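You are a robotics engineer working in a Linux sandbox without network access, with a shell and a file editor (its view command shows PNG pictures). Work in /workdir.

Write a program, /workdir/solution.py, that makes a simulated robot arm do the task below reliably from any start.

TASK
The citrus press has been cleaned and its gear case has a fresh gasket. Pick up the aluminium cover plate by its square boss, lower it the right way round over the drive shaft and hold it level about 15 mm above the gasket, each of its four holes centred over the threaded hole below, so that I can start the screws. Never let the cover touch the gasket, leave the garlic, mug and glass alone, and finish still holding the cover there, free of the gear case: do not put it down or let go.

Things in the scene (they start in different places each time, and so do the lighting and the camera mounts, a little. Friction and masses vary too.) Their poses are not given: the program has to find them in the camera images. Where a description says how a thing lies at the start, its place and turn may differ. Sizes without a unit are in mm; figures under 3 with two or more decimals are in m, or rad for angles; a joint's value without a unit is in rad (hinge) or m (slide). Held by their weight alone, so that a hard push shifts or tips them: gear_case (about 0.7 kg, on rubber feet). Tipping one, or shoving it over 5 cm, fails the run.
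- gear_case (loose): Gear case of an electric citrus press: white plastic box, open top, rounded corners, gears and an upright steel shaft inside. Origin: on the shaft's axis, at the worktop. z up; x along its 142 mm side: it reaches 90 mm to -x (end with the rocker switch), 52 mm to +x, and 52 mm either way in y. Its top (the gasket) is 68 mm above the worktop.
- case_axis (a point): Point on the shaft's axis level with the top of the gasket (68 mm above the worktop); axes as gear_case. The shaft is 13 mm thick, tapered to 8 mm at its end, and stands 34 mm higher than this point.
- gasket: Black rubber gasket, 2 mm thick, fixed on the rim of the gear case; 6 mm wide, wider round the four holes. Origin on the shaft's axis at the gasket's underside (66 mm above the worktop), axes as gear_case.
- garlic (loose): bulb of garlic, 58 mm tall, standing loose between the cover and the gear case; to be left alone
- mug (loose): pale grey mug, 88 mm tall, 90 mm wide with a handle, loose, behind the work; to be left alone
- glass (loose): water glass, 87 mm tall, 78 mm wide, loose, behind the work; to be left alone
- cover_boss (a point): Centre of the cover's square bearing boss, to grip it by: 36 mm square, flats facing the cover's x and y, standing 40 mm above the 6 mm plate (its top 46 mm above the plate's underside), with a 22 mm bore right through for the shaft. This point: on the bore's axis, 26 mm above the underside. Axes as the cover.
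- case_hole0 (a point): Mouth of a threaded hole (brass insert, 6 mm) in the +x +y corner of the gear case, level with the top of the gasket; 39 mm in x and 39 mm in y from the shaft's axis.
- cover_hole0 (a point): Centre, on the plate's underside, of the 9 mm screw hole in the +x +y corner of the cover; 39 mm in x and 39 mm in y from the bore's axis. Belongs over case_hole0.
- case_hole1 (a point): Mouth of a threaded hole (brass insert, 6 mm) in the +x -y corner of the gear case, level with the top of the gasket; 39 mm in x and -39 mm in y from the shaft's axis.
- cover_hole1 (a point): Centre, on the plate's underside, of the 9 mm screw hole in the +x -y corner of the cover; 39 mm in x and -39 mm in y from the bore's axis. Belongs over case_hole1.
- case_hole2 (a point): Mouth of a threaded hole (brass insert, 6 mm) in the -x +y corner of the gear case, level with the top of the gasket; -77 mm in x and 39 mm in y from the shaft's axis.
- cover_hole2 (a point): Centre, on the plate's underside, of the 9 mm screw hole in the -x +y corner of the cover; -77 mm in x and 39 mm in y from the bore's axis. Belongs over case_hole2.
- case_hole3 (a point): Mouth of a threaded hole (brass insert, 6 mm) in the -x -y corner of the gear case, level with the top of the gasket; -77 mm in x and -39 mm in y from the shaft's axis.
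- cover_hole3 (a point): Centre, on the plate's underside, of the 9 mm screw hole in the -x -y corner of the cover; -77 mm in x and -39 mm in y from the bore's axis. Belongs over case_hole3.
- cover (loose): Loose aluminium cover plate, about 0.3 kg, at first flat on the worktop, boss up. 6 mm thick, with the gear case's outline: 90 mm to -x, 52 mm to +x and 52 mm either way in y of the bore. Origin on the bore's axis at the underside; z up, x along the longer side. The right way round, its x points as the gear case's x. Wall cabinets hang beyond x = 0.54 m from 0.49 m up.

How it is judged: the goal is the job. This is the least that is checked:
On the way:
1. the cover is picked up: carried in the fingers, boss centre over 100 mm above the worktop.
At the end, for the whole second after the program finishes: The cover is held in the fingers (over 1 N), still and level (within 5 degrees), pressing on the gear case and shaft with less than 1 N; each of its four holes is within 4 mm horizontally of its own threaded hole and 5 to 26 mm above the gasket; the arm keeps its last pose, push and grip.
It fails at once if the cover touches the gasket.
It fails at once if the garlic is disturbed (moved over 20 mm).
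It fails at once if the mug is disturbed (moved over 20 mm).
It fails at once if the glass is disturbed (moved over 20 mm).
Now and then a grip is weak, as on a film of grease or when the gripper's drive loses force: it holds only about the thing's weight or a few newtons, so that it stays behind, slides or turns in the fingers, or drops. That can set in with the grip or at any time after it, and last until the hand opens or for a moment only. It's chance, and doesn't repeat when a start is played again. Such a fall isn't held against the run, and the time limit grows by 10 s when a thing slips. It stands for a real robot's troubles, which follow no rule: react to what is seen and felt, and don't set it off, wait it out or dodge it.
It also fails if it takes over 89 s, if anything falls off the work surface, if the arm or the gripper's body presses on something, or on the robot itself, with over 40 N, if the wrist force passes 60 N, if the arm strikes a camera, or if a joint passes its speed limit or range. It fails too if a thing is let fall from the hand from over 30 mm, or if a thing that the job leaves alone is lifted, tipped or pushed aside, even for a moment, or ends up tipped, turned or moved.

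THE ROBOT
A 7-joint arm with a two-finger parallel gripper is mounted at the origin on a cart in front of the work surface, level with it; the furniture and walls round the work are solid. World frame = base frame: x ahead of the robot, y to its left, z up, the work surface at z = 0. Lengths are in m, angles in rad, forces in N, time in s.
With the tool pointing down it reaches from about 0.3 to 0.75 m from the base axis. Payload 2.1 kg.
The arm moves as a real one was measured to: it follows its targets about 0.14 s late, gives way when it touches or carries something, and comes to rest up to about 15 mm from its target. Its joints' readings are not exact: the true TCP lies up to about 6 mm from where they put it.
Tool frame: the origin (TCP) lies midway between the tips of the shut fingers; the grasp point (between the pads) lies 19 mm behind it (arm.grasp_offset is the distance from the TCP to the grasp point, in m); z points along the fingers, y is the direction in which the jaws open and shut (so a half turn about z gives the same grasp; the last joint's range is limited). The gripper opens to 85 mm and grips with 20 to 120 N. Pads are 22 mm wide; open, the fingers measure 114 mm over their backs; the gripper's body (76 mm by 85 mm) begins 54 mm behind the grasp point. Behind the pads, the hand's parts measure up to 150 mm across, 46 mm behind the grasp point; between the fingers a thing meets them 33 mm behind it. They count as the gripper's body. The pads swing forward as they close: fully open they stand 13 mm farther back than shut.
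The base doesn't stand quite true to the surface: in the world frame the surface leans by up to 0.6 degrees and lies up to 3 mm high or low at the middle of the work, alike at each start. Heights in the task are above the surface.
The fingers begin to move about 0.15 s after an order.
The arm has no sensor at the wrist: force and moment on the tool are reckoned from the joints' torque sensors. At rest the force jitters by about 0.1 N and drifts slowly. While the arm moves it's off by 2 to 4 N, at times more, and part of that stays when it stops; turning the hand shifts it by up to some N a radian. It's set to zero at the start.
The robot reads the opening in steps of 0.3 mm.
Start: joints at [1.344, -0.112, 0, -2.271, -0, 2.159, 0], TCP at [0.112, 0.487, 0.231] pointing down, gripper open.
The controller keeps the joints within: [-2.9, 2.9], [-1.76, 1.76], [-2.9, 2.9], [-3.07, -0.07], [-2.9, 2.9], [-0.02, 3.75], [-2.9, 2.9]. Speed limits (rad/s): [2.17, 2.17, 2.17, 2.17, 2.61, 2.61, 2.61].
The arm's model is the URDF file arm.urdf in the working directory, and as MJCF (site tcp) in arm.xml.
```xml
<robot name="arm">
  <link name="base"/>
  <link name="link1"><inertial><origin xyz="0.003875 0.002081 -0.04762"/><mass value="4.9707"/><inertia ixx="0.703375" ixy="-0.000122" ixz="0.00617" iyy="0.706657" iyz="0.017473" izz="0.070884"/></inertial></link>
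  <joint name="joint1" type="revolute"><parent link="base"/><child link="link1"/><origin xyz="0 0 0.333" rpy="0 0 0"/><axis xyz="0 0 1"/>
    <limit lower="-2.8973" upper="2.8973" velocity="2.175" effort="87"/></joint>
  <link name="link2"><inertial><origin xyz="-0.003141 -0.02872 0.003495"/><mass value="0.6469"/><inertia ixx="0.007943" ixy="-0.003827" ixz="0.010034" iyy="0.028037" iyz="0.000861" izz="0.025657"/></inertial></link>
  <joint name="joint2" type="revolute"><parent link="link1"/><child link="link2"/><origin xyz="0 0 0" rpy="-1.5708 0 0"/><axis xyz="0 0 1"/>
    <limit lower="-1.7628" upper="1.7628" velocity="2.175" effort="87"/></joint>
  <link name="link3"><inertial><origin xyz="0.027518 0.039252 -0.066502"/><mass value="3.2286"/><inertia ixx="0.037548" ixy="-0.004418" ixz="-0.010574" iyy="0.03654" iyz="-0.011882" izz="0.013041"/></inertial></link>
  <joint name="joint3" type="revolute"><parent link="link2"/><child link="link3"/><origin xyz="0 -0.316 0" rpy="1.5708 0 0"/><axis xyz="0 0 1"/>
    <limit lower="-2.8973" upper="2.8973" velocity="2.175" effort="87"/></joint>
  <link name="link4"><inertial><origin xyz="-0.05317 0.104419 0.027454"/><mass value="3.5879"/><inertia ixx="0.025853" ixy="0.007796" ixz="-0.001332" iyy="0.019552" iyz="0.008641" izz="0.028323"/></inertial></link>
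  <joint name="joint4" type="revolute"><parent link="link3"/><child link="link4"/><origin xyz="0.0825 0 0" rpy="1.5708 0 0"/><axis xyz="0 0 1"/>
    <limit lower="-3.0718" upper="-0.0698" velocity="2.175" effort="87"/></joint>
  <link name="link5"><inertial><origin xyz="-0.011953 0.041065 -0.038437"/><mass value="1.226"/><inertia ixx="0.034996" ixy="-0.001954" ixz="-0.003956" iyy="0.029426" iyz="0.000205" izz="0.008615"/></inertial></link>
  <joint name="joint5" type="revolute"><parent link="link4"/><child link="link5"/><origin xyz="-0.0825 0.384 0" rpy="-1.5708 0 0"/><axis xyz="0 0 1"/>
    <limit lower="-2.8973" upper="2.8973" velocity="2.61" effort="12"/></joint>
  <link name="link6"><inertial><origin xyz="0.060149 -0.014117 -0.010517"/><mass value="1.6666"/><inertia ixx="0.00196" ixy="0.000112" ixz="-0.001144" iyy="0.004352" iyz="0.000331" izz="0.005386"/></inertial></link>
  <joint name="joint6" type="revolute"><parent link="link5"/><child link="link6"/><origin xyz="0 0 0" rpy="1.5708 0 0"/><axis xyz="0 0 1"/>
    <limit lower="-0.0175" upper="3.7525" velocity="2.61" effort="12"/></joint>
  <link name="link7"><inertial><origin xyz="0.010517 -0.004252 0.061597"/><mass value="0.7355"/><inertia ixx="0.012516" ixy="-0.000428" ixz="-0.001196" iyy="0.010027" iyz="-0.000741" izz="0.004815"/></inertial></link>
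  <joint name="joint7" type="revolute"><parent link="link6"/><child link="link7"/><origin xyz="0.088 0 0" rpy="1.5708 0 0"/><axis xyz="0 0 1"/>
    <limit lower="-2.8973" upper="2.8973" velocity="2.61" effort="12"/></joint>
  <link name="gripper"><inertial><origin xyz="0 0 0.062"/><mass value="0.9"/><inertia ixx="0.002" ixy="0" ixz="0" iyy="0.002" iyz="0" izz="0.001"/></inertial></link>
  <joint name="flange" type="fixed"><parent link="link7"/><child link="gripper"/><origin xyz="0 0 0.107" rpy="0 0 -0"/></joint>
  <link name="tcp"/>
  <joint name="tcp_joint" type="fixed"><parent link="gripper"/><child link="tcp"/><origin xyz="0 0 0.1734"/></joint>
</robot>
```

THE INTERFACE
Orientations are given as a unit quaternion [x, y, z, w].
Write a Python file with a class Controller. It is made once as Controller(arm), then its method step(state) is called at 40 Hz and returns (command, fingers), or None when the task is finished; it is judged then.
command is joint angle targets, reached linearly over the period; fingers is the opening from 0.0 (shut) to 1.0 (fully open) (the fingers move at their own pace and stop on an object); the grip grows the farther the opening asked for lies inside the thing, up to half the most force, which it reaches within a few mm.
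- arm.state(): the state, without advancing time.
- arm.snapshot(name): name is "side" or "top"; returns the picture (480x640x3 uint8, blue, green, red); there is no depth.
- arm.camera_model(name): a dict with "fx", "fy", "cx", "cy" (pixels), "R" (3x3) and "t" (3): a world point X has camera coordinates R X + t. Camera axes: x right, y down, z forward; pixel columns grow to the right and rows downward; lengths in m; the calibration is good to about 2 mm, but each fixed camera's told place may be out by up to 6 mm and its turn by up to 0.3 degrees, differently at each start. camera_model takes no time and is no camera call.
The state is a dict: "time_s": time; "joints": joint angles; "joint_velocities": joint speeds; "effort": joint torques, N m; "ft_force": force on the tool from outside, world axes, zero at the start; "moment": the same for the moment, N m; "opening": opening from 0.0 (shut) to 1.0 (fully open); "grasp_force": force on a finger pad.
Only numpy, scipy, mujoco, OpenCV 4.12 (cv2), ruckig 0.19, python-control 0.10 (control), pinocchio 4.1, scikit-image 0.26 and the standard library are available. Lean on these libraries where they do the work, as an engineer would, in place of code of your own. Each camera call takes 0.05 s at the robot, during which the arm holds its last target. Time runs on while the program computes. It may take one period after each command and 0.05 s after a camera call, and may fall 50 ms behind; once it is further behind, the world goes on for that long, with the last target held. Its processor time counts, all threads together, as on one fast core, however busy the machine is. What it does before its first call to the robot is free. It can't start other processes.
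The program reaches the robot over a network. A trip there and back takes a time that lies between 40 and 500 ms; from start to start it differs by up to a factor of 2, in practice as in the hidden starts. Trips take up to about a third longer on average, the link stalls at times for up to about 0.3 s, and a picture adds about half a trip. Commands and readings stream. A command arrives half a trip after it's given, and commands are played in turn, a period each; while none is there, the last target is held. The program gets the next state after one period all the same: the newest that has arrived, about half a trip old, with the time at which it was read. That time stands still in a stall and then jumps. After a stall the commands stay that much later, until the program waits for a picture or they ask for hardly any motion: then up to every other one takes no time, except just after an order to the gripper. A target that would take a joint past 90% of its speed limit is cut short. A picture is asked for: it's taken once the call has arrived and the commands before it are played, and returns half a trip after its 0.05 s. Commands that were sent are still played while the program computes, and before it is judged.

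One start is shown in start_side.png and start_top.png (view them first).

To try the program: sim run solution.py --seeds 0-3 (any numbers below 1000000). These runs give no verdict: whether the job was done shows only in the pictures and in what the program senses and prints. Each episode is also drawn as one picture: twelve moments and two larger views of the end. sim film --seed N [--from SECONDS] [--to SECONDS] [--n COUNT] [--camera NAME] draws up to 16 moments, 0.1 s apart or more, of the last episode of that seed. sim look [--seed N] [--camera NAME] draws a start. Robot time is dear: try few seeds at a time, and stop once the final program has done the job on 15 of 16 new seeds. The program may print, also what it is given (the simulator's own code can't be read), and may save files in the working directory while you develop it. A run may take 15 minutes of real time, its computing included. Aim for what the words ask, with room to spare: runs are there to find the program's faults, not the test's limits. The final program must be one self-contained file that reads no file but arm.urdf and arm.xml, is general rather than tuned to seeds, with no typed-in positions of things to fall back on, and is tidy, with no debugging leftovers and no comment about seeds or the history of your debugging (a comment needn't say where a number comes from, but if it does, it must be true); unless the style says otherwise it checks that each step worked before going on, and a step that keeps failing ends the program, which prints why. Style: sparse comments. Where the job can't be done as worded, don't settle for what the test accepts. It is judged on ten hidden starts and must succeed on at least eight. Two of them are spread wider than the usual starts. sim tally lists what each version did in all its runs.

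View /workdir/start_side.png

View /workdir/start_top.png

```bash
cd /workdir; ls -la; cat arm.xml; sim --help; nproc
```

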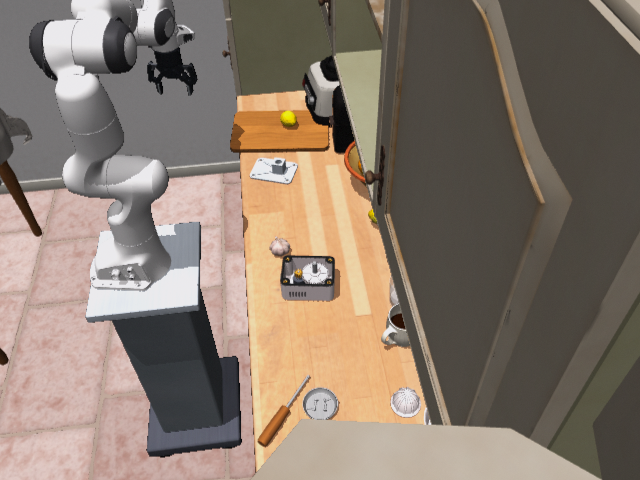

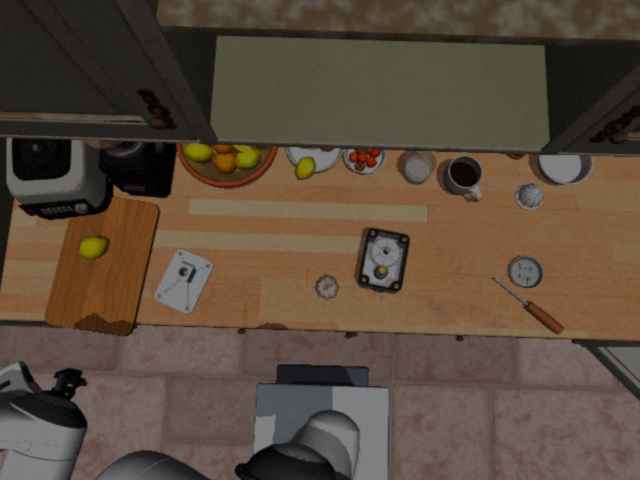

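```text
total 876
drwxr-xr-x  3 agent agent   4096 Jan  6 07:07 .
drwxr-xr-x 23 root  root    4096 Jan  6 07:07 ..
-rw-r--r--  1 agent agent   3563 Jan  1  1970 arm.urdf
-rw-r--r--  1 agent agent   2529 Jan  1  1970 arm.xml
drwxr-xr-x  2 agent agent   4096 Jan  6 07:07 pics
-rw-r--r--  1 agent agent 402981 Jan  1  1970 start_side.png
-rw-r--r--  1 agent agent 470239 Jan  1  1970 start_top.png
<mujoco model="arm">
  <compiler angle="radian" eulerseq="XYZ"/>
  <worldbody>
    <body name="link1" pos="0 0 0.333" euler="0 0 0">
      <joint name="joint1" axis="0 0 1" range="-2.8973 2.8973" armature="0.22"/>
      <inertial pos="0.003875 0.002081 -0.04762" mass="4.9707" fullinertia="0.703375 0.706657 0.070884 -0.000122 0.00617 0.017473"/>
      <body name="link2" pos="0 0 0" euler="-1.5708 0 0">
        <joint name="joint2" axis="0 0 1" range="-1.7628 1.7628" armature="0.194"/>
        <inertial pos="-0.003141 -0.02872 0.003495" mass="0.6469" fullinertia="0.007943 0.028037 0.025657 -0.003827 0.010034 0.000861"/>
        <body name="link3" pos="0 -0.316 0" euler="1.5708 0 0">
          <joint name="joint3" axis="0 0 1" range="-2.8973 2.8973" armature="0.172"/>
          <inertial pos="0.027518 0.039252 -0.066502" mass="3.2286" fullinertia="0.037548 0.03654 0.013041 -0.004418 -0.010574 -0.011882"/>
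          <body name="link4" pos="0.0825 0 0" euler="1.5708 0 0">
            <joint name="joint4" axis="0 0 1" range="-3.0718 -0.0698" armature="0.162"/>
            <inertial pos="-0.05317 0.104419 0.027454" mass="3.5879" fullinertia="0.025853 0.019552 0.028323 0.007796 -0.001332 0.008641"/>
            <body name="link5" pos="-0.0825 0.384 0" euler="-1.5708 0 0">
              <joint name="joint5" axis="0 0 1" range="-2.8973 2.8973" armature="0.018"/>
              <inertial pos="-0.011953 0.041065 -0.038437" mass="1.226" fullinertia="0.034996 0.029426 0.008615 -0.001954 -0.003956 0.000205"/>
              <body name="link6" pos="0 0 0" euler="1.5708 0 0">
                <joint name="joint6" axis="0 0 1" range="-0.0175 3.7525" armature="0.047"/>
                <inertial pos="0.060149 -0.014117 -0.010517" mass="1.6666" fullinertia="0.00196 0.004352 0.005386 0.000112 -0.001144 0.000331"/>
                <body name="link7" pos="0.088 0 0" euler="1.5708 0 0">
                  <joint name="joint7" axis="0 0 1" range="-2.8973 2.8973" armature="0.038"/>
                  <inertial pos="0.010517 -0.004252 0.061597" mass="0.7355" fullinertia="0.012516 0.010027 0.004815 -0.000428 -0.001196 -0.000741"/>
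                  <body name="gripper" pos="0 0 0.107" euler="0 0 -0">
                    <inertial pos="0 0 0.062" mass="0.9" diaginertia="0.002 0.002 0.001"/>
                    <site name="tcp" pos="0 0 0.1734"/>
                  </body>
                </body>
              </body>
            </body>
          </body>
        </body>
      </body>
    </body>
  </worldbody>
</mujoco>usage: sim [-h] {run,look,film,tally} ...

positional arguments:
  {run,look,film,tally}

options:
  -h, --help            show this help message and exit
4
```

```bash
cd /workdir; sim run --help; sim look --help; sim film --help; sim tally --help; ls pics; python -c "
import cv2
for n,b in (('side',(230,130,420,330)),('top',(140,190,430,330))):
    im=cv2.imread(f'start_{n}.png'); c=im[b[1]:b[3],b[0]:b[2]]
    cv2.imwrite(f'/tmp/{n}.png',cv2.resize(c,None,fx=5,fy=5,interpolation=cv2.INTER_CUBIC))
"
```

View /tmp/side.png

View /tmp/top.png

```text
usage: sim run [-h] [--seeds SEEDS] [--film] program

positional arguments:
  program

options:
  -h, --help     show this help message and exit
  --seeds SEEDS
  --film
usage: sim look [-h] [--seed SEED] [--camera CAMERA]

options:
  -h, --help       show this help message and exit
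  --seed SEED
  --camera CAMERA
usage: sim film [-h] [--seed SEED] [--from START] [--to STOP] [--n N]
                [--camera CAMERA]

options:
  -h, --help       show this help message and exit
  --seed SEED
  --from START
  --to STOP
  --n N
  --camera CAMERA
usage: sim tally [-h] [program]

positional arguments:
  program

options:
  -h, --help  show this help message and exit
```

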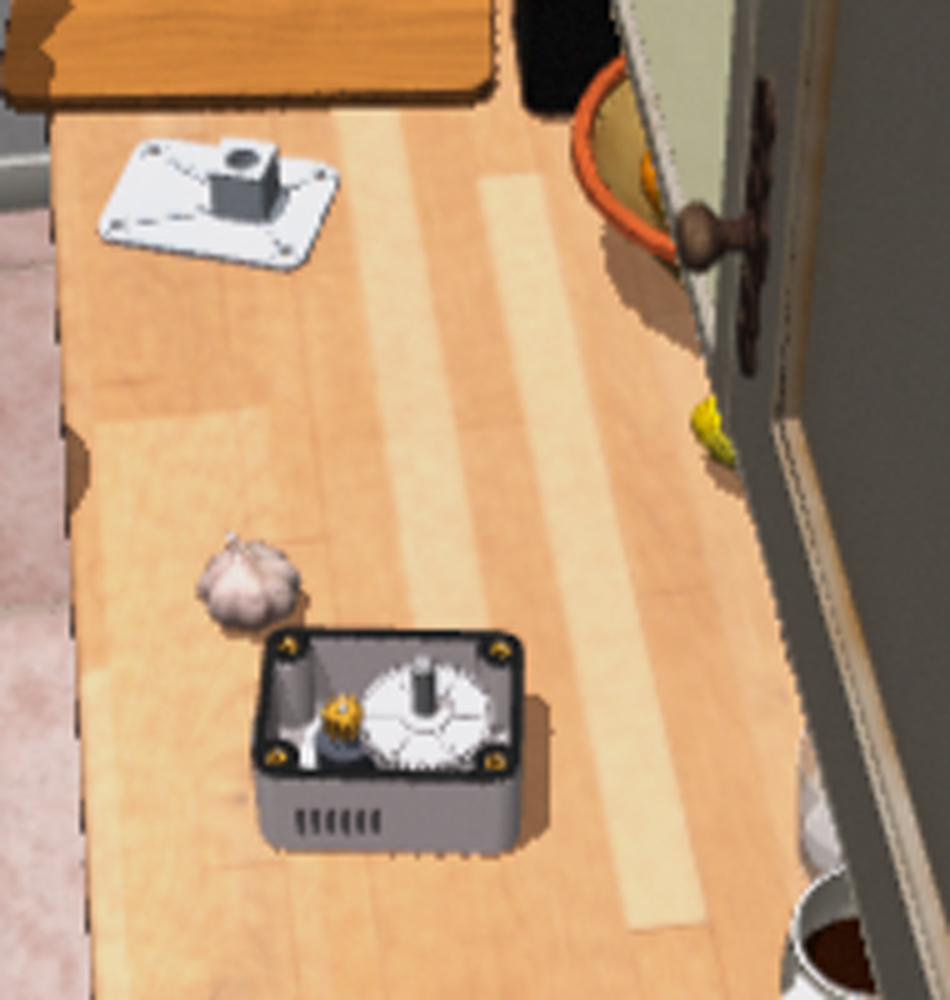

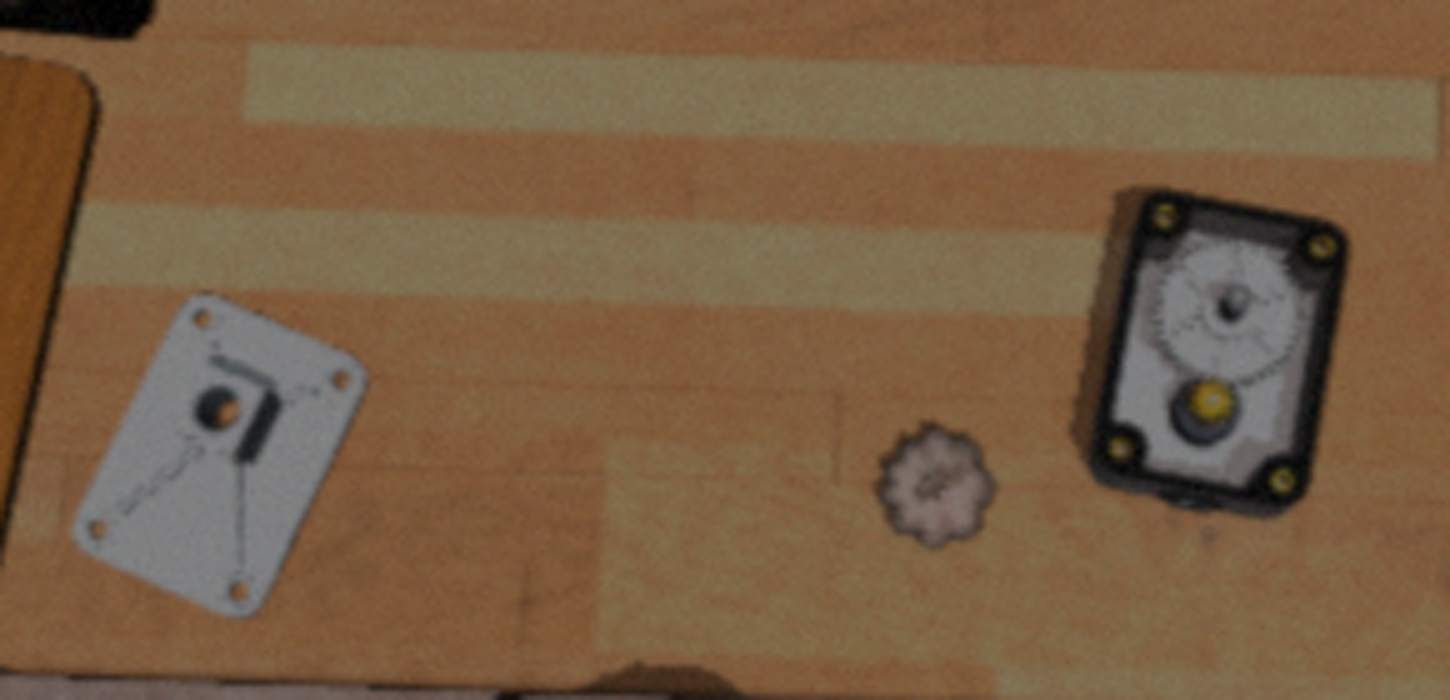

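```bash
cd /workdir; mkdir -p data; cat > probe.py <<'E'
import numpy as np, pickle, time, os
class Controller:
    def __init__(s, arm):
        d={'state':arm.state()}
        for n in ('side','top'):
            d[n]=[arm.snapshot(n) for _ in range(2)]; d[n+'_m']=arm.camera_model(n)
        print(d['state'], arm.state()['time_s'], arm.grasp_offset, [a for a in dir(arm) if a[0]!='_'])
        for n in ('side','top'):
            m=d[n+'_m']; R=np.array(m['R']); print(n,m['fx'],m['fy'],m['cx'],m['cy'],-R.T@np.array(m['t']),R[2])
        k=len([f for f in os.listdir('data') if f.startswith('p_')])
        pickle.dump(d,open('data/p_%d.pkl'%time.time_ns(),'wb'))
    def step(s,st): return None
E
time sim run probe.py --seeds 0-11; ls data pics
```

```text
seed 0: ran (3.31 s)
  peaks (forces smoothed over 0.04 s; joint_speed as a share of its limit): {'wrist_N': 0.04, 'joint_speed': 0.0}
  printed:
    {'time_s': 0.0, 'joints': array([ 1.34399564e+00, -1.11197448e-01, -1.26941126e-03, -2.27023124e+00,
           -1.92108310e-07,  2.15912488e+00,  8.50251097e-06]), 'joint_velocities': array([-0.00231651, -0.00129806, -0.0017999 , -0.00018301,  0.00094049,
            0.00321774,  0.00046863]), 'effort': array([  0.34506957, -26.34145218,   0.31759984,  22.35681251,
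             0.57492658,   2.44320728,  -0.03628529]), 'ft_force': array([0., 0., 0.]), 'moment': array([-0.00248049, -0.00160448, -0.00373106]), 'grasp_force': 0.0, 'opening': 1.0016393442622948} 1.825 0.0187 ['MotionError', 'camera_model', 'grasp_offset', 'snapshot', 'state']
    side 601.5304507878893 601.5304507878893 324.61695879551354 230.2611103851679 [ 0.36941914 -1.18240869  1.28307806] [ 0.08095334  0.69677384 -0.71270805]
    top 539.3577326141562 539.3577326141562 323.10469789842955 233.7309940191878 [0.24216401 0.02268217 1.35550626] [ 0.21778881  0.00173343 -0.97599438]
seed 1: ran (3.66 s)
  peaks (forces smoothed over 0.04 s; joint_speed as a share of its limit): {'wrist_N': 0.04, 'joint_speed': 0.0}
  printed:
    {'time_s': 0.0, 'joints': array([ 1.34400097e+00, -1.11192570e-01, -1.27683425e-03, -2.27023654e+00,
            1.31149174e-06,  2.15913896e+00, -2.01821327e-06]), 'joint_velocities': array([-0.00198519, -0.00045663,  0.00252278,  0.00177704,  0.0012249 ,
            0.00149794,  0.00111774]), 'effort': array([  0.34627036, -26.33251716,   0.32189524,  22.36744866,
             0.5828858 ,   2.44663896,  -0.03642519]), 'ft_force': array([0., 0., 0.]), 'moment': array([ 0.00368184, -0.00842389,  0.00249229]), 'grasp_force': 0.0, 'opening': 1.0016393442622948} 2.1667 0.0187 ['MotionError', 'camera_model', 'grasp_offset', 'snapshot', 'state']
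    side 601.5304507878893 601.5304507878893 324.61695879551354 230.2611103851679 [ 0.38680104 -1.1775044   1.30644963] [ 0.07208516  0.68038549 -0.72930056]
    top 539.3577326141562 539.3577326141562 323.10469789842955 233.7309940191878 [0.241979   0.01200847 1.35098069] [ 0.19383551 -0.00299082 -0.98102948]
seed 2: ran (4.08 s)
  peaks (forces smoothed over 0.04 s; joint_speed as a share of its limit): {'wrist_N': 0.04, 'joint_speed': 0.0}
  printed:
    {'time_s': 0.0, 'joints': array([ 1.34400813e+00, -1.11192388e-01, -1.27341090e-03, -2.27023173e+00,
           -4.47948859e-06,  2.15914323e+00,  1.52905415e-06]), 'joint_velocities': array([ 0.00136156,  0.00044735,  0.00143431, -0.00183478,  0.00094521,
            0.00034188,  0.00041737]), 'effort': array([  0.34490838, -26.3407185 ,   0.30854113,  22.35671505,
             0.57737443,   2.44381369,  -0.04594994]), 'ft_force': array([0., 0., 0.]), 'moment': array([ 0.00092726,  0.00483757, -0.00263472]), 'grasp_force': 0.0, 'opening': 1.0016393442622948} 2.5417 0.0187 ['MotionError', 'camera_model', 'grasp_offset', 'snapshot', 'state']
    side 601.5304507878893 601.5304507878893 324.61695879551354 230.2611103851679 [ 0.39192229 -1.18253868  1.30156168] [ 0.08017001  0.70318196 -0.70647569]
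    top 539.3577326141562 539.3577326141562 323.10469789842955 233.7309940191878 [0.22800312 0.00437593 1.37970204] [ 0.21275473  0.0063619  -0.97708493]
seed 3: ran (4.23 s)
  peaks (forces smoothed over 0.04 s; joint_speed as a share of its limit): {'wrist_N': 0.04, 'joint_speed': 0.0}
  printed:
    {'time_s': 0.0, 'joints': array([ 1.34400297e+00, -1.11193345e-01, -1.27872719e-03, -2.27023234e+00,
            8.47529411e-06,  2.15913616e+00,  3.20745593e-06]), 'joint_velocities': array([ 0.0001789 ,  0.00089452, -0.00037061, -0.00130725, -0.00015248,
           -0.00160043,  0.00012191]), 'effort': array([  0.35397976, -26.33690293,   0.31320601,  22.3485551 ,
             0.57714214,   2.4489998 ,  -0.03456041]), 'ft_force': array([0., 0., 0.]), 'moment': array([-0.00245043, -0.00340654, -0.00520919]), 'grasp_force': 0.0, 'opening': 1.0016393442622948} 2.6917 0.0187 ['MotionError', 'camera_model', 'grasp_offset', 'snapshot', 'state']
    side 601.5304507878893 601.5304507878893 324.61695879551354 230.2611103851679 [ 0.36890422 -1.18498263  1.29805079] [ 0.09037514  0.6924831  -0.715751  ]
    top 539.3577326141562 539.3577326141562 323.10469789842955 233.7309940191878 [0.24329661 0.00396862 1.37474881] [ 0.20066763  0.00646175 -0.97963807]
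seed 4: ran (4.29 s)
  peaks (forces smoothed over 0.04 s; joint_speed as a share of its limit): {'wrist_N': 0.04, 'joint_speed': 0.0}
  printed:
    {'time_s': 0.0, 'joints': array([ 1.34400222e+00, -1.11192346e-01, -1.27491394e-03, -2.27022807e+00,
            2.42180662e-06,  2.15913579e+00, -8.34312492e-06]), 'joint_velocities': array([-0.00070589, -0.00136585, -0.00096365,  0.00035134,  0.00071648,
           -0.00067571,  0.00011603]), 'effort': array([  0.34811487, -26.34794966,   0.30994086,  22.35835363,
             0.57307748,   2.45557647,  -0.04811445]), 'ft_force': array([0., 0., 0.]), 'moment': array([ 0.00967563, -0.00694944,  0.01039052]), 'grasp_force': 0.0, 'opening': 1.0016393442622948} 2.75 0.0187 ['MotionError', 'camera_model', 'grasp_offset', 'snapshot', 'state']
    side 601.5304507878893 601.5304507878893 324.61695879551354 230.2611103851679 [ 0.37581372 -1.17623594  1.30692194] [ 0.08653446  0.68919169 -0.71939322]
    top 539.3577326141562 539.3577326141562 323.10469789842955 233.7309940191878 [0.2441983  0.01022793 1.34759071] [ 0.2193894  -0.0056033  -0.97562129]
seed 5: ran (3.22 s)
  peaks (forces smoothed over 0.04 s; joint_speed as a share of its limit): {'wrist_N': 0.04, 'joint_speed': 0.0}
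  printed:
    {'time_s': 0.0, 'joints': array([ 1.34400337e+00, -1.11197990e-01, -1.27629796e-03, -2.27024046e+00,
            3.43294002e-06,  2.15912911e+00, -9.95525493e-06]), 'joint_velocities': array([-0.0011621 , -0.0023681 ,  0.0007655 , -0.00021833,  0.00084621,
           -0.00307943, -0.00119759]), 'effort': array([  0.35184165, -26.35011983,   0.31812996,  22.34444236,
             0.57146513,   2.44159469,  -0.03263904]), 'ft_force': array([0., 0., 0.]), 'moment': array([-0.0008177 ,  0.00218873,  0.00350856]), 'grasp_force': 0.0, 'opening': 1.0016393442622948} 1.7667 0.0187 ['MotionError', 'camera_model', 'grasp_offset', 'snapshot', 'state']
    side 601.5304507878893 601.5304507878893 324.61695879551354 230.2611103851679 [ 0.39787814 -1.18764556  1.29238654] [ 0.06393085  0.70384752 -0.70746838]
    top 539.3577326141562 539.3577326141562 323.10469789842955 233.7309940191878 [0.21836013 0.01030035 1.37737814] [ 2.24611572e-01 -7.09108038e-04 -9.74448120e-01]
seed 6: ran (4.26 s)
  peaks (forces smoothed over 0.04 s; joint_speed as a share of its limit): {'wrist_N': 0.04, 'joint_speed': 0.0}
  printed:
    {'time_s': 0.0, 'joints': array([ 1.34399516e+00, -1.11198864e-01, -1.27649021e-03, -2.27023462e+00,
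           -6.24838917e-06,  2.15914231e+00, -7.45868442e-07]), 'joint_velocities': array([ 9.85525076e-05, -1.54321845e-03, -6.46497576e-04,  5.18924015e-04,
            3.08662088e-04, -8.14135804e-04,  3.30600178e-04]), 'effort': array([  0.35569221, -26.33298016,   0.31798116,  22.35841537,
             0.56751697,   2.44839367,  -0.04266345]), 'ft_force': array([0., 0., 0.]), 'moment': array([0.00425673, 0.00154907, 0.0019743 ]), 'grasp_force': 0.0, 'opening': 1.0016393442622948} 2.7417 0.0187 ['MotionError', 'camera_model', 'grasp_offset', 'snapshot', 'state']
    side 601.5304507878893 601.5304507878893 324.61695879551354 230.2611103851679 [ 0.37205856 -1.18756003  1.30730207] [ 0.08525503  0.69680768 -0.71217318]
    top 539.3577326141562 539.3577326141562 323.10469789842955 233.7309940191878 [ 0.22613247 -0.00842667  1.37827299] [ 0.20880633  0.00866868 -0.97791859]
seed 7: ran (4.24 s)
  peaks (forces smoothed over 0.04 s; joint_speed as a share of its limit): {'wrist_N': 0.04, 'joint_speed': 0.0}
  printed:
    {'time_s': 0.0, 'joints': array([ 1.34399712e+00, -1.11192164e-01, -1.27762432e-03, -2.27024250e+00,
            2.46471475e-06,  2.15913083e+00, -1.02565068e-06]), 'joint_velocities': array([ 5.17527943e-05, -1.60837730e-04,  1.93583305e-03, -1.48150223e-03,
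            6.82428842e-04,  6.64534270e-04, -7.32417409e-04]), 'effort': array([  0.36340336, -26.3469141 ,   0.30312083,  22.36668379,
             0.57242053,   2.43360121,  -0.03562858]), 'ft_force': array([0., 0., 0.]), 'moment': array([-0.00519608,  0.00347974,  0.00942684]), 'grasp_force': 0.0, 'opening': 1.0016393442622948} 2.7 0.0187 ['MotionError', 'camera_model', 'grasp_offset', 'snapshot', 'state']
    side 601.5304507878893 601.5304507878893 324.61695879551354 230.2611103851679 [ 0.3712685  -1.20140284  1.27727984] [ 0.08066616  0.70628475 -0.70331701]
    top 539.3577326141562 539.3577326141562 323.10469789842955 233.7309940191878 [0.243327   0.02094629 1.34774684] [ 0.20183814 -0.02335999 -0.97914027]
seed 8: ran (3.81 s)
  peaks (forces smoothed over 0.04 s; joint_speed as a share of its limit): {'wrist_N': 0.04, 'joint_speed': 0.0}
  printed:
    {'time_s': 0.0, 'joints': array([ 1.34400130e+00, -1.11195825e-01, -1.28597754e-03, -2.27022874e+00,
            6.11211916e-06,  2.15914398e+00,  4.10915858e-06]), 'joint_velocities': array([ 3.96634487e-05, -3.32589471e-04,  1.18305685e-04,  3.65007502e-04,
            4.85304039e-04, -1.86883944e-03, -1.82388349e-03]), 'effort': array([  0.36315776, -26.34895111,   0.31152349,  22.34755508,
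             0.5791035 ,   2.4446352 ,  -0.04403233]), 'ft_force': array([0., 0., 0.]), 'moment': array([-0.00106435,  0.00572466, -0.00608832]), 'grasp_force': 0.0, 'opening': 1.0016393442622948} 2.2 0.0187 ['MotionError', 'camera_model', 'grasp_offset', 'snapshot', 'state']
    side 601.5304507878893 601.5304507878893 324.61695879551354 230.2611103851679 [ 0.39777056 -1.17437216  1.30035016] [ 0.08057603  0.68434635 -0.72469137]
    top 539.3577326141562 539.3577326141562 323.10469789842955 233.7309940191878 [0.21730181 0.01678417 1.36924913] [ 0.22820351 -0.01102962 -0.97355098]
seed 9: ran (4.63 s)
  peaks (forces smoothed over 0.04 s; joint_speed as a share of its limit): {'wrist_N': 0.04, 'joint_speed': 0.0}
  printed:
    {'time_s': 0.0, 'joints': array([ 1.34400771e+00, -1.11200077e-01, -1.26802006e-03, -2.27022223e+00,
           -5.98265945e-06,  2.15913969e+00,  1.25351265e-06]), 'joint_velocities': array([-7.28599860e-04, -5.04319093e-04,  4.57186784e-04, -1.25687703e-03,
           -1.47769115e-04,  4.06406562e-05,  4.66203715e-04]), 'effort': array([  0.34085495, -26.34866334,   0.32496683,  22.35889339,
             0.57084278,   2.43792844,  -0.04907362]), 'ft_force': array([0., 0., 0.]), 'moment': array([ 0.00202376,  0.00598254, -0.00034813]), 'grasp_force': 0.0, 'opening': 1.0016393442622948} 3.1 0.0187 ['MotionError', 'camera_model', 'grasp_offset', 'snapshot', 'state']
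    side 601.5304507878893 601.5304507878893 324.61695879551354 230.2611103851679 [ 0.38813439 -1.20216975  1.29008667] [ 0.07738443  0.70555306 -0.70441929]
    top 539.3577326141562 539.3577326141562 323.10469789842955 233.7309940191878 [0.21598536 0.00552079 1.37458577] [ 0.22790163  0.01687769 -0.97353787]
seed 10: ran (3.53 s)
  peaks (forces smoothed over 0.04 s; joint_speed as a share of its limit): {'wrist_N': 0.04, 'joint_speed': 0.0}
  printed:
    {'time_s': 0.0, 'joints': array([ 1.34400090e+00, -1.11187031e-01, -1.27636963e-03, -2.27022849e+00,
            3.94591963e-06,  2.15913174e+00, -4.41089665e-06]), 'joint_velocities': array([ 1.32729202e-03, -1.12011249e-03,  6.34220990e-04, -7.49494748e-05,
           -1.09141411e-04, -1.21508853e-03, -8.61502251e-04]), 'effort': array([  0.35535794, -26.33032703,   0.31469188,  22.34812321,
             0.58147496,   2.44746446,  -0.04908273]), 'ft_force': array([0., 0., 0.]), 'moment': array([ 0.00592576, -0.00602945,  0.00483047]), 'grasp_force': 0.0, 'opening': 1.0016393442622948} 2.0667 0.0187 ['MotionError', 'camera_model', 'grasp_offset', 'snapshot', 'state']
    side 601.5304507878893 601.5304507878893 324.61695879551354 230.2611103851679 [ 0.38402844 -1.16215759  1.28312809] [ 0.07142235  0.6998954  -0.71066538]
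    top 539.3577326141562 539.3577326141562 323.10469789842955 233.7309940191878 [0.23093917 0.0065629  1.38123189] [ 0.21072468 -0.01066395 -0.97748728]
seed 11: ran (3.68 s)
  peaks (forces smoothed over 0.04 s; joint_speed as a share of its limit): {'wrist_N': 0.04, 'joint_speed': 0.0}
  printed:
    {'time_s': 0.0, 'joints': array([ 1.34400740e+00, -1.11194374e-01, -1.28386234e-03, -2.27024580e+00,
            4.07767926e-06,  2.15914342e+00, -5.97439438e-07]), 'joint_velocities': array([-0.00207258, -0.00225894, -0.00026057, -0.00069217, -0.00023342,
           -0.00128367, -0.0016574 ]), 'effort': array([  0.36232907, -26.33749524,   0.29726942,  22.36260562,
             0.5652514 ,   2.43320017,  -0.04022882]), 'ft_force': array([0., 0., 0.]), 'moment': array([ 0.0011749 , -0.00881821, -0.00601698]), 'grasp_force': 0.0, 'opening': 1.0016393442622948} 2.2083 0.0187 ['MotionError', 'camera_model', 'grasp_offset', 'snapshot', 'state']
    side 601.5304507878893 601.5304507878893 324.61695879551354 230.2611103851679 [ 0.37464007 -1.1851181   1.28815924] [ 0.08063341  0.7084175  -0.70117252]
    top 539.3577326141562 539.3577326141562 323.10469789842955 233.7309940191878 [0.21952488 0.00893001 1.34870671] [ 0.23419459  0.00465727 -0.97217859]
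12 run
data:
p_1799219288537889581.pkl
p_1799219288892760710.pkl
p_1799219289517594538.pkl
p_1799219289625583550.pkl
p_1799219311375537436.pkl
p_1799219313476960080.pkl
p_1799219314532358921.pkl
p_1799219315740545001.pkl
p_1799219334280286662.pkl
p_1799219334821906420.pkl
p_1799219336352221933.pkl
p_1799219337682626069.pkl

pics:

real	1m11.595s
user	0m0.074s
sys	0m0.014s
```

```bash
cd /workdir; python -c "
import cv2,pickle,glob,numpy as np
D=[pickle.load(open(f,'rb')) for f in sorted(glob.glob('data/p_*'))]
def mont(n,b,s,c):
    t=[cv2.resize(d[n][0][b[1]:b[3],b[0]:b[2]],None,fx=s,fy=s,interpolation=cv2.INTER_CUBIC) for d in D]
    cv2.imwrite(f'/tmp/{n}.png',np.vstack([np.hstack(t[i:i+c]) for i in range(0,12,c)]))
mont('top',(100,140,500,350),1.6,3); mont('side',(210,110,430,370),2,4)
for n in ('side','top'): print(np.std(D[0][n][0].astype(float)-D[0][n][1])/1.414)
"
```

View /tmp/side.png

View /tmp/top.png

```text
0.7970498278621642
2.101631880948074
```

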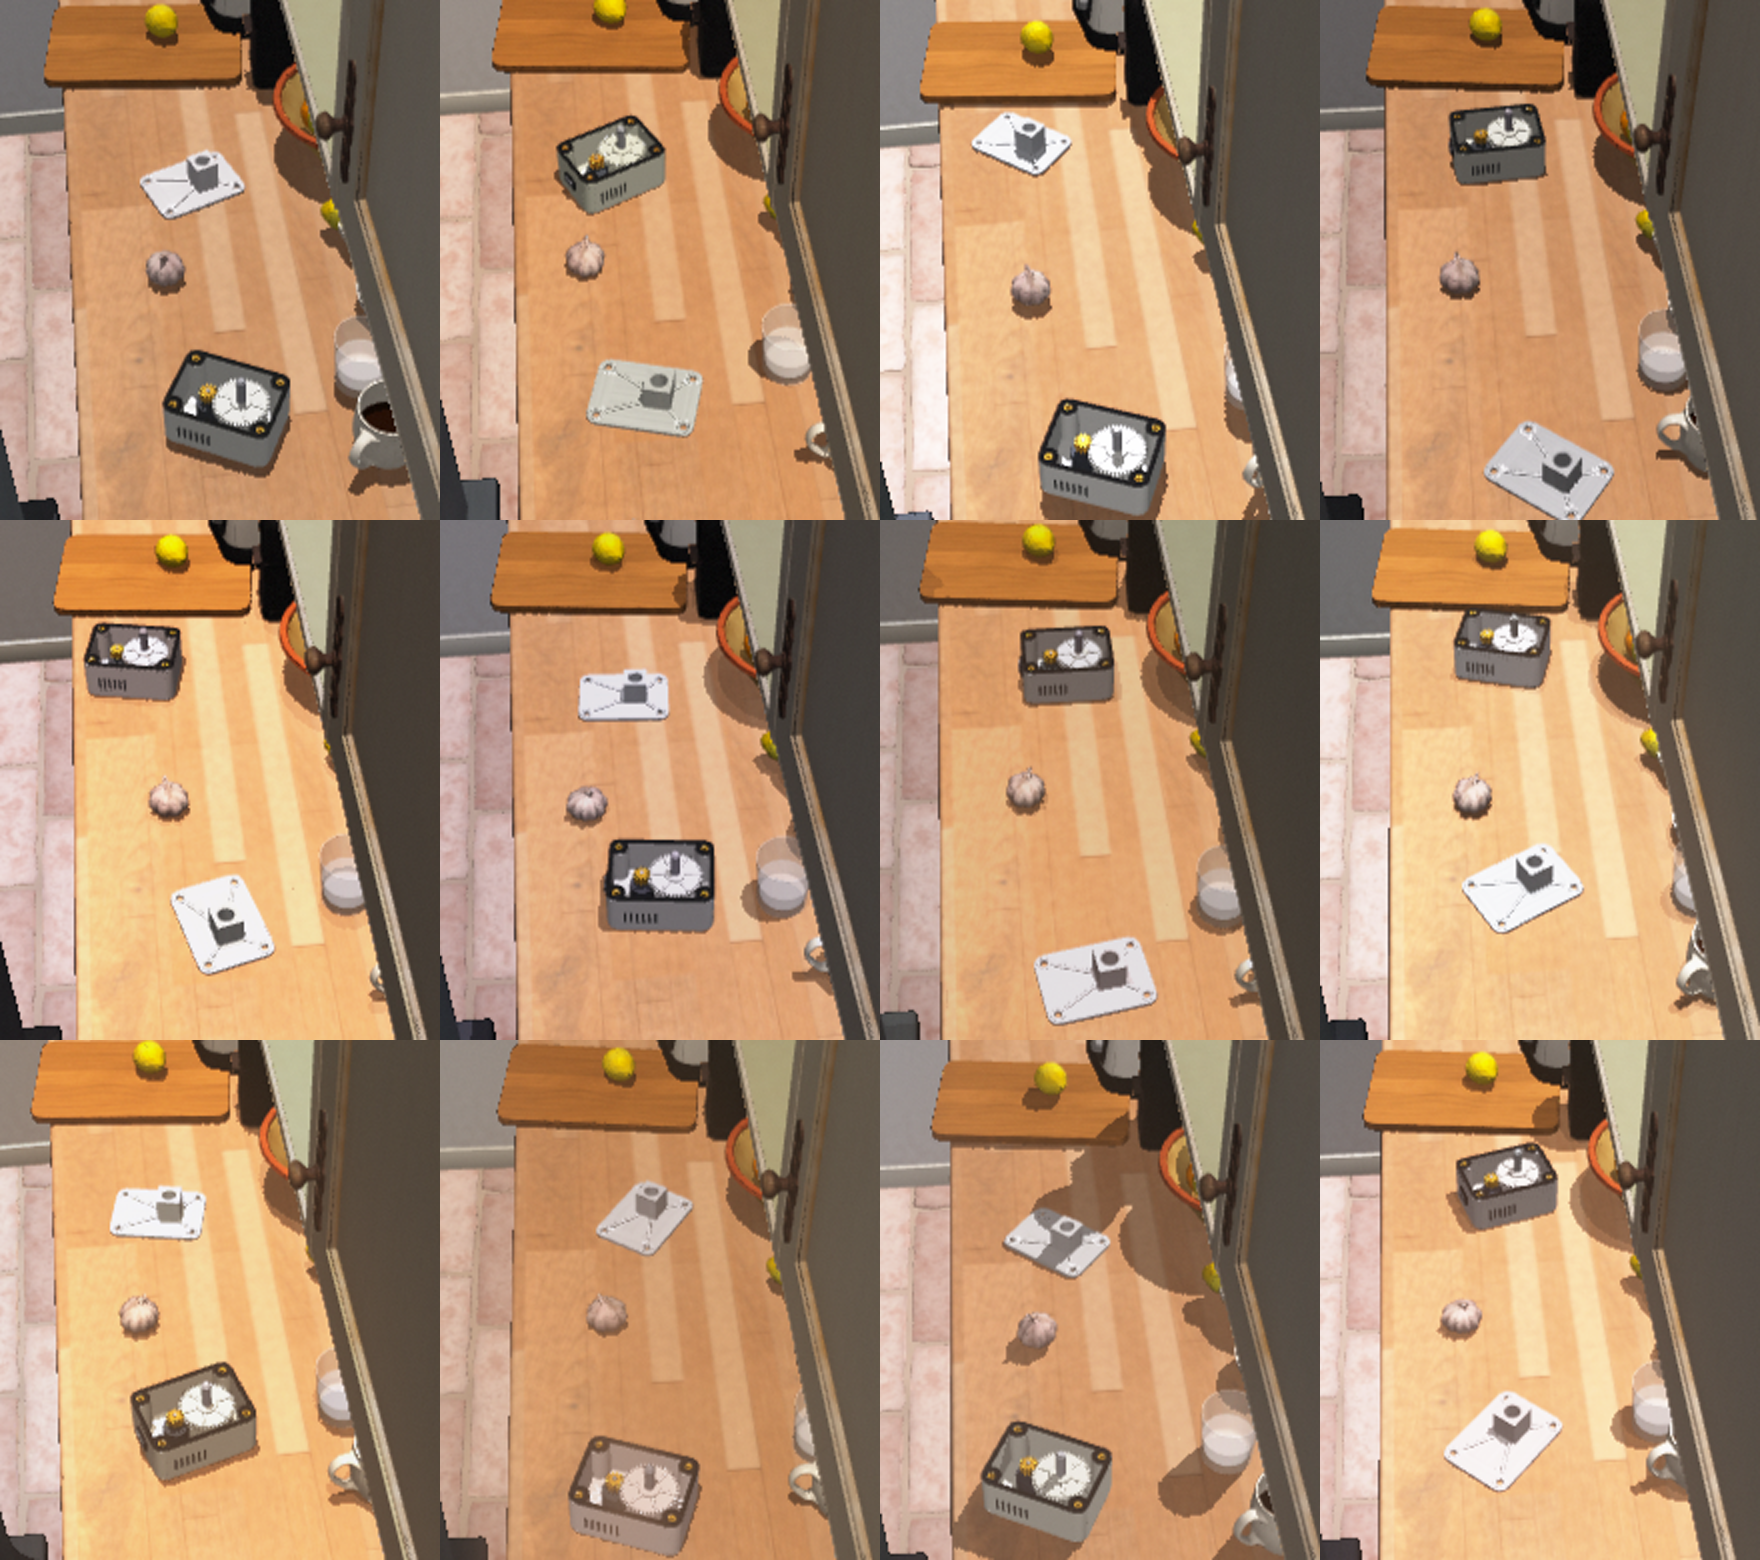

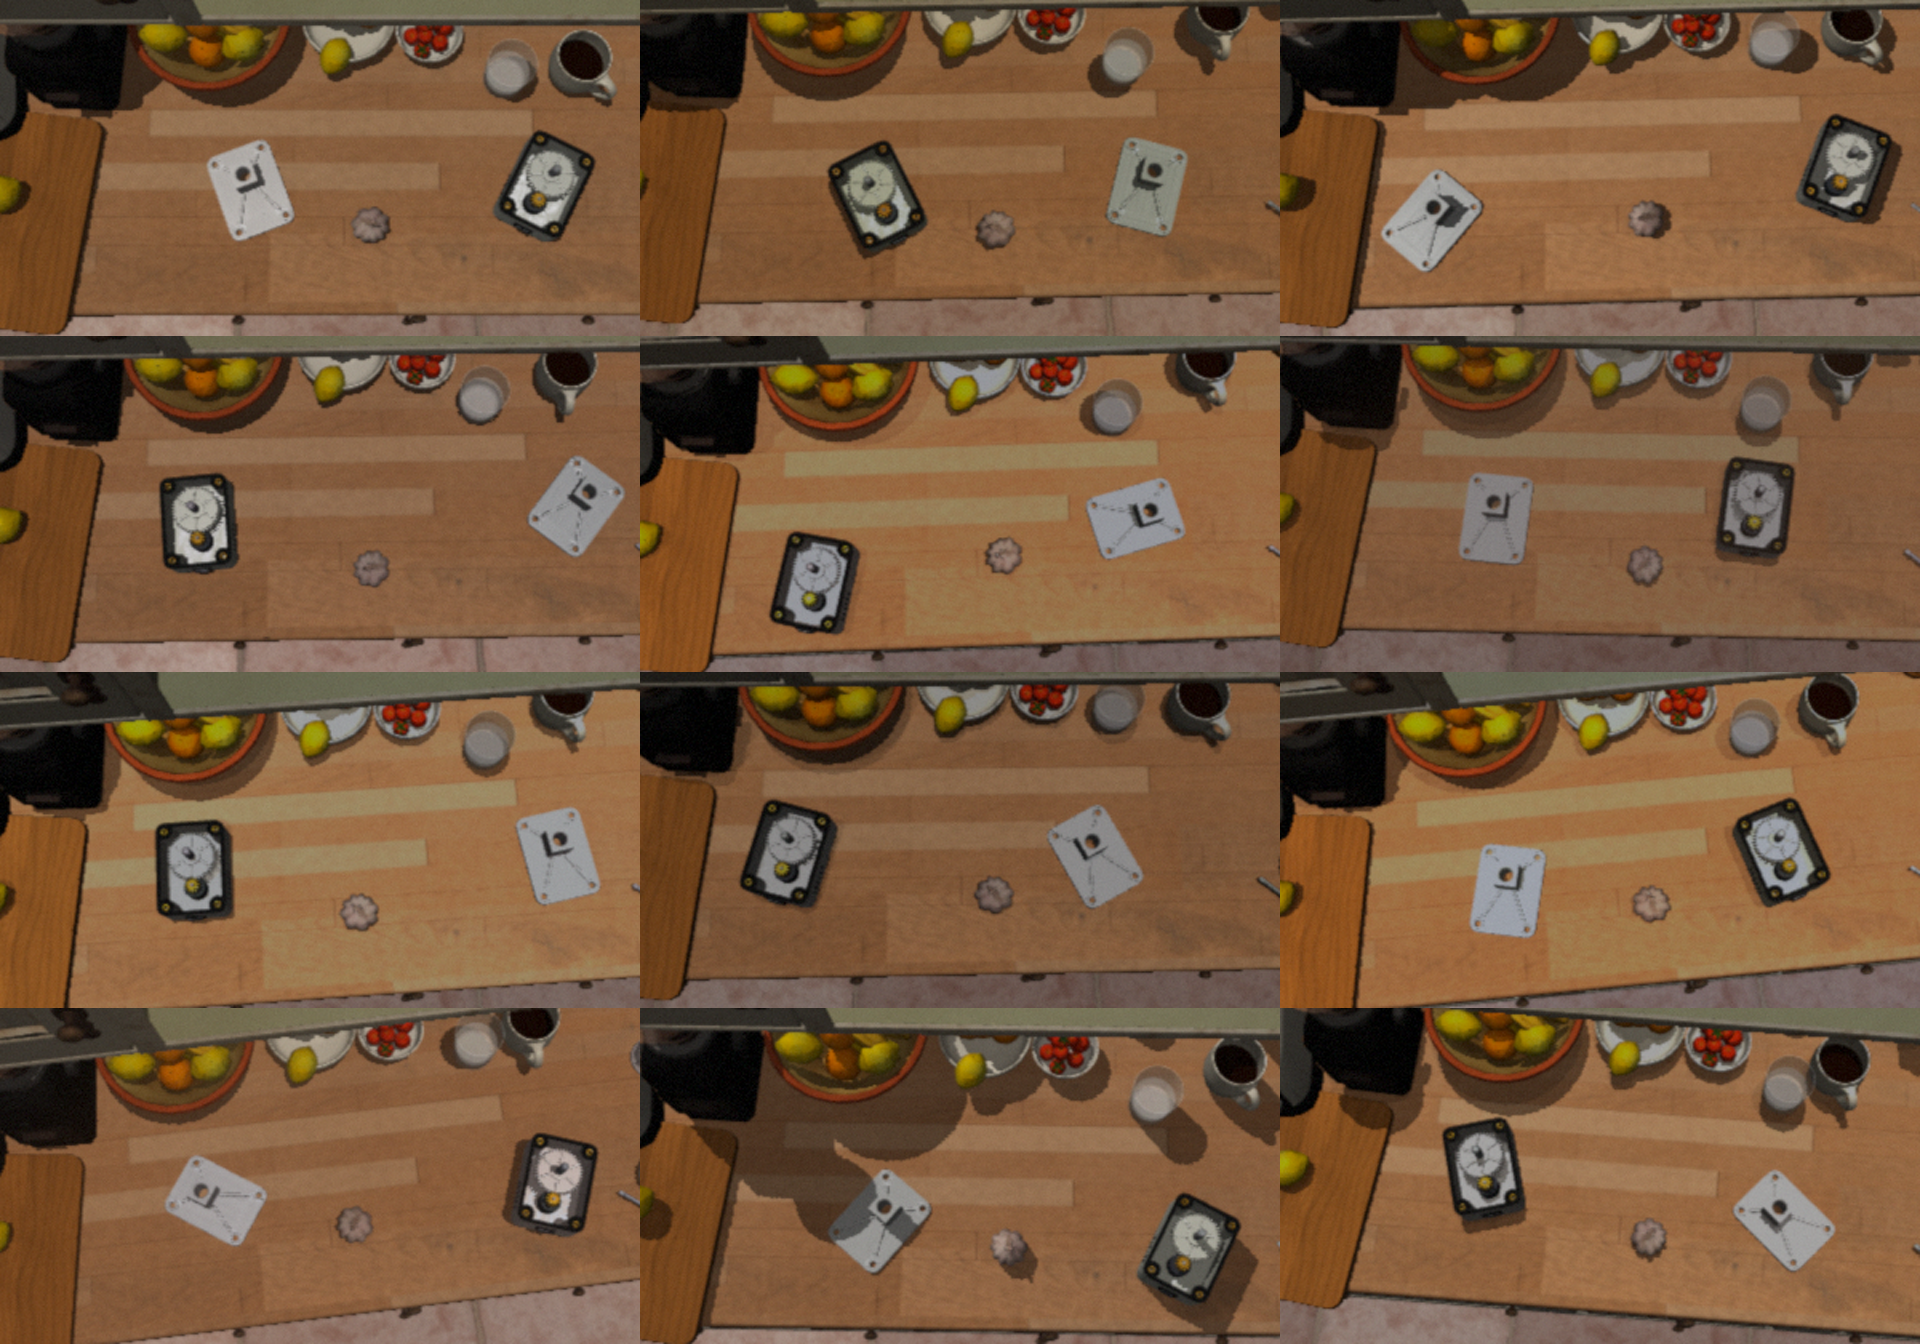

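```bash
cd /workdir; python - <<'E'
import cv2,pickle,glob,numpy as np
D=[pickle.load(open(f,'rb')) for f in sorted(glob.glob('data/p_*'))]
def z(im,b,s=14): return cv2.resize(im[b[1]:b[3],b[0]:b[2]],None,fx=s,fy=s,interpolation=cv2.INTER_NEAREST)
a=np.hstack([z(D[0]['side'][0],(285,280,360,350),12),z(D[1]['side'][0],(275,275,350,345),12)])
b=np.hstack([z(D[0]['top'][0],(402,220,477,290),12),z(D[1]['top'][0],(380,220,455,290),12)])
cv2.imwrite('/tmp/a.png',np.vstack([a,cv2.convertScaleAbs(b,alpha=1.6)]))
E
MUJOCO_GL=osmesa python -c "
import mujoco
m=mujoco.MjModel.from_xml_path('/workdir/arm.xml'); r=mujoco.Renderer(m); print('ok')" 2>&1 | tail -1
```

View /tmp/a.png

```text
AttributeError: 'NoneType' object has no attribute 'glGetError'
```

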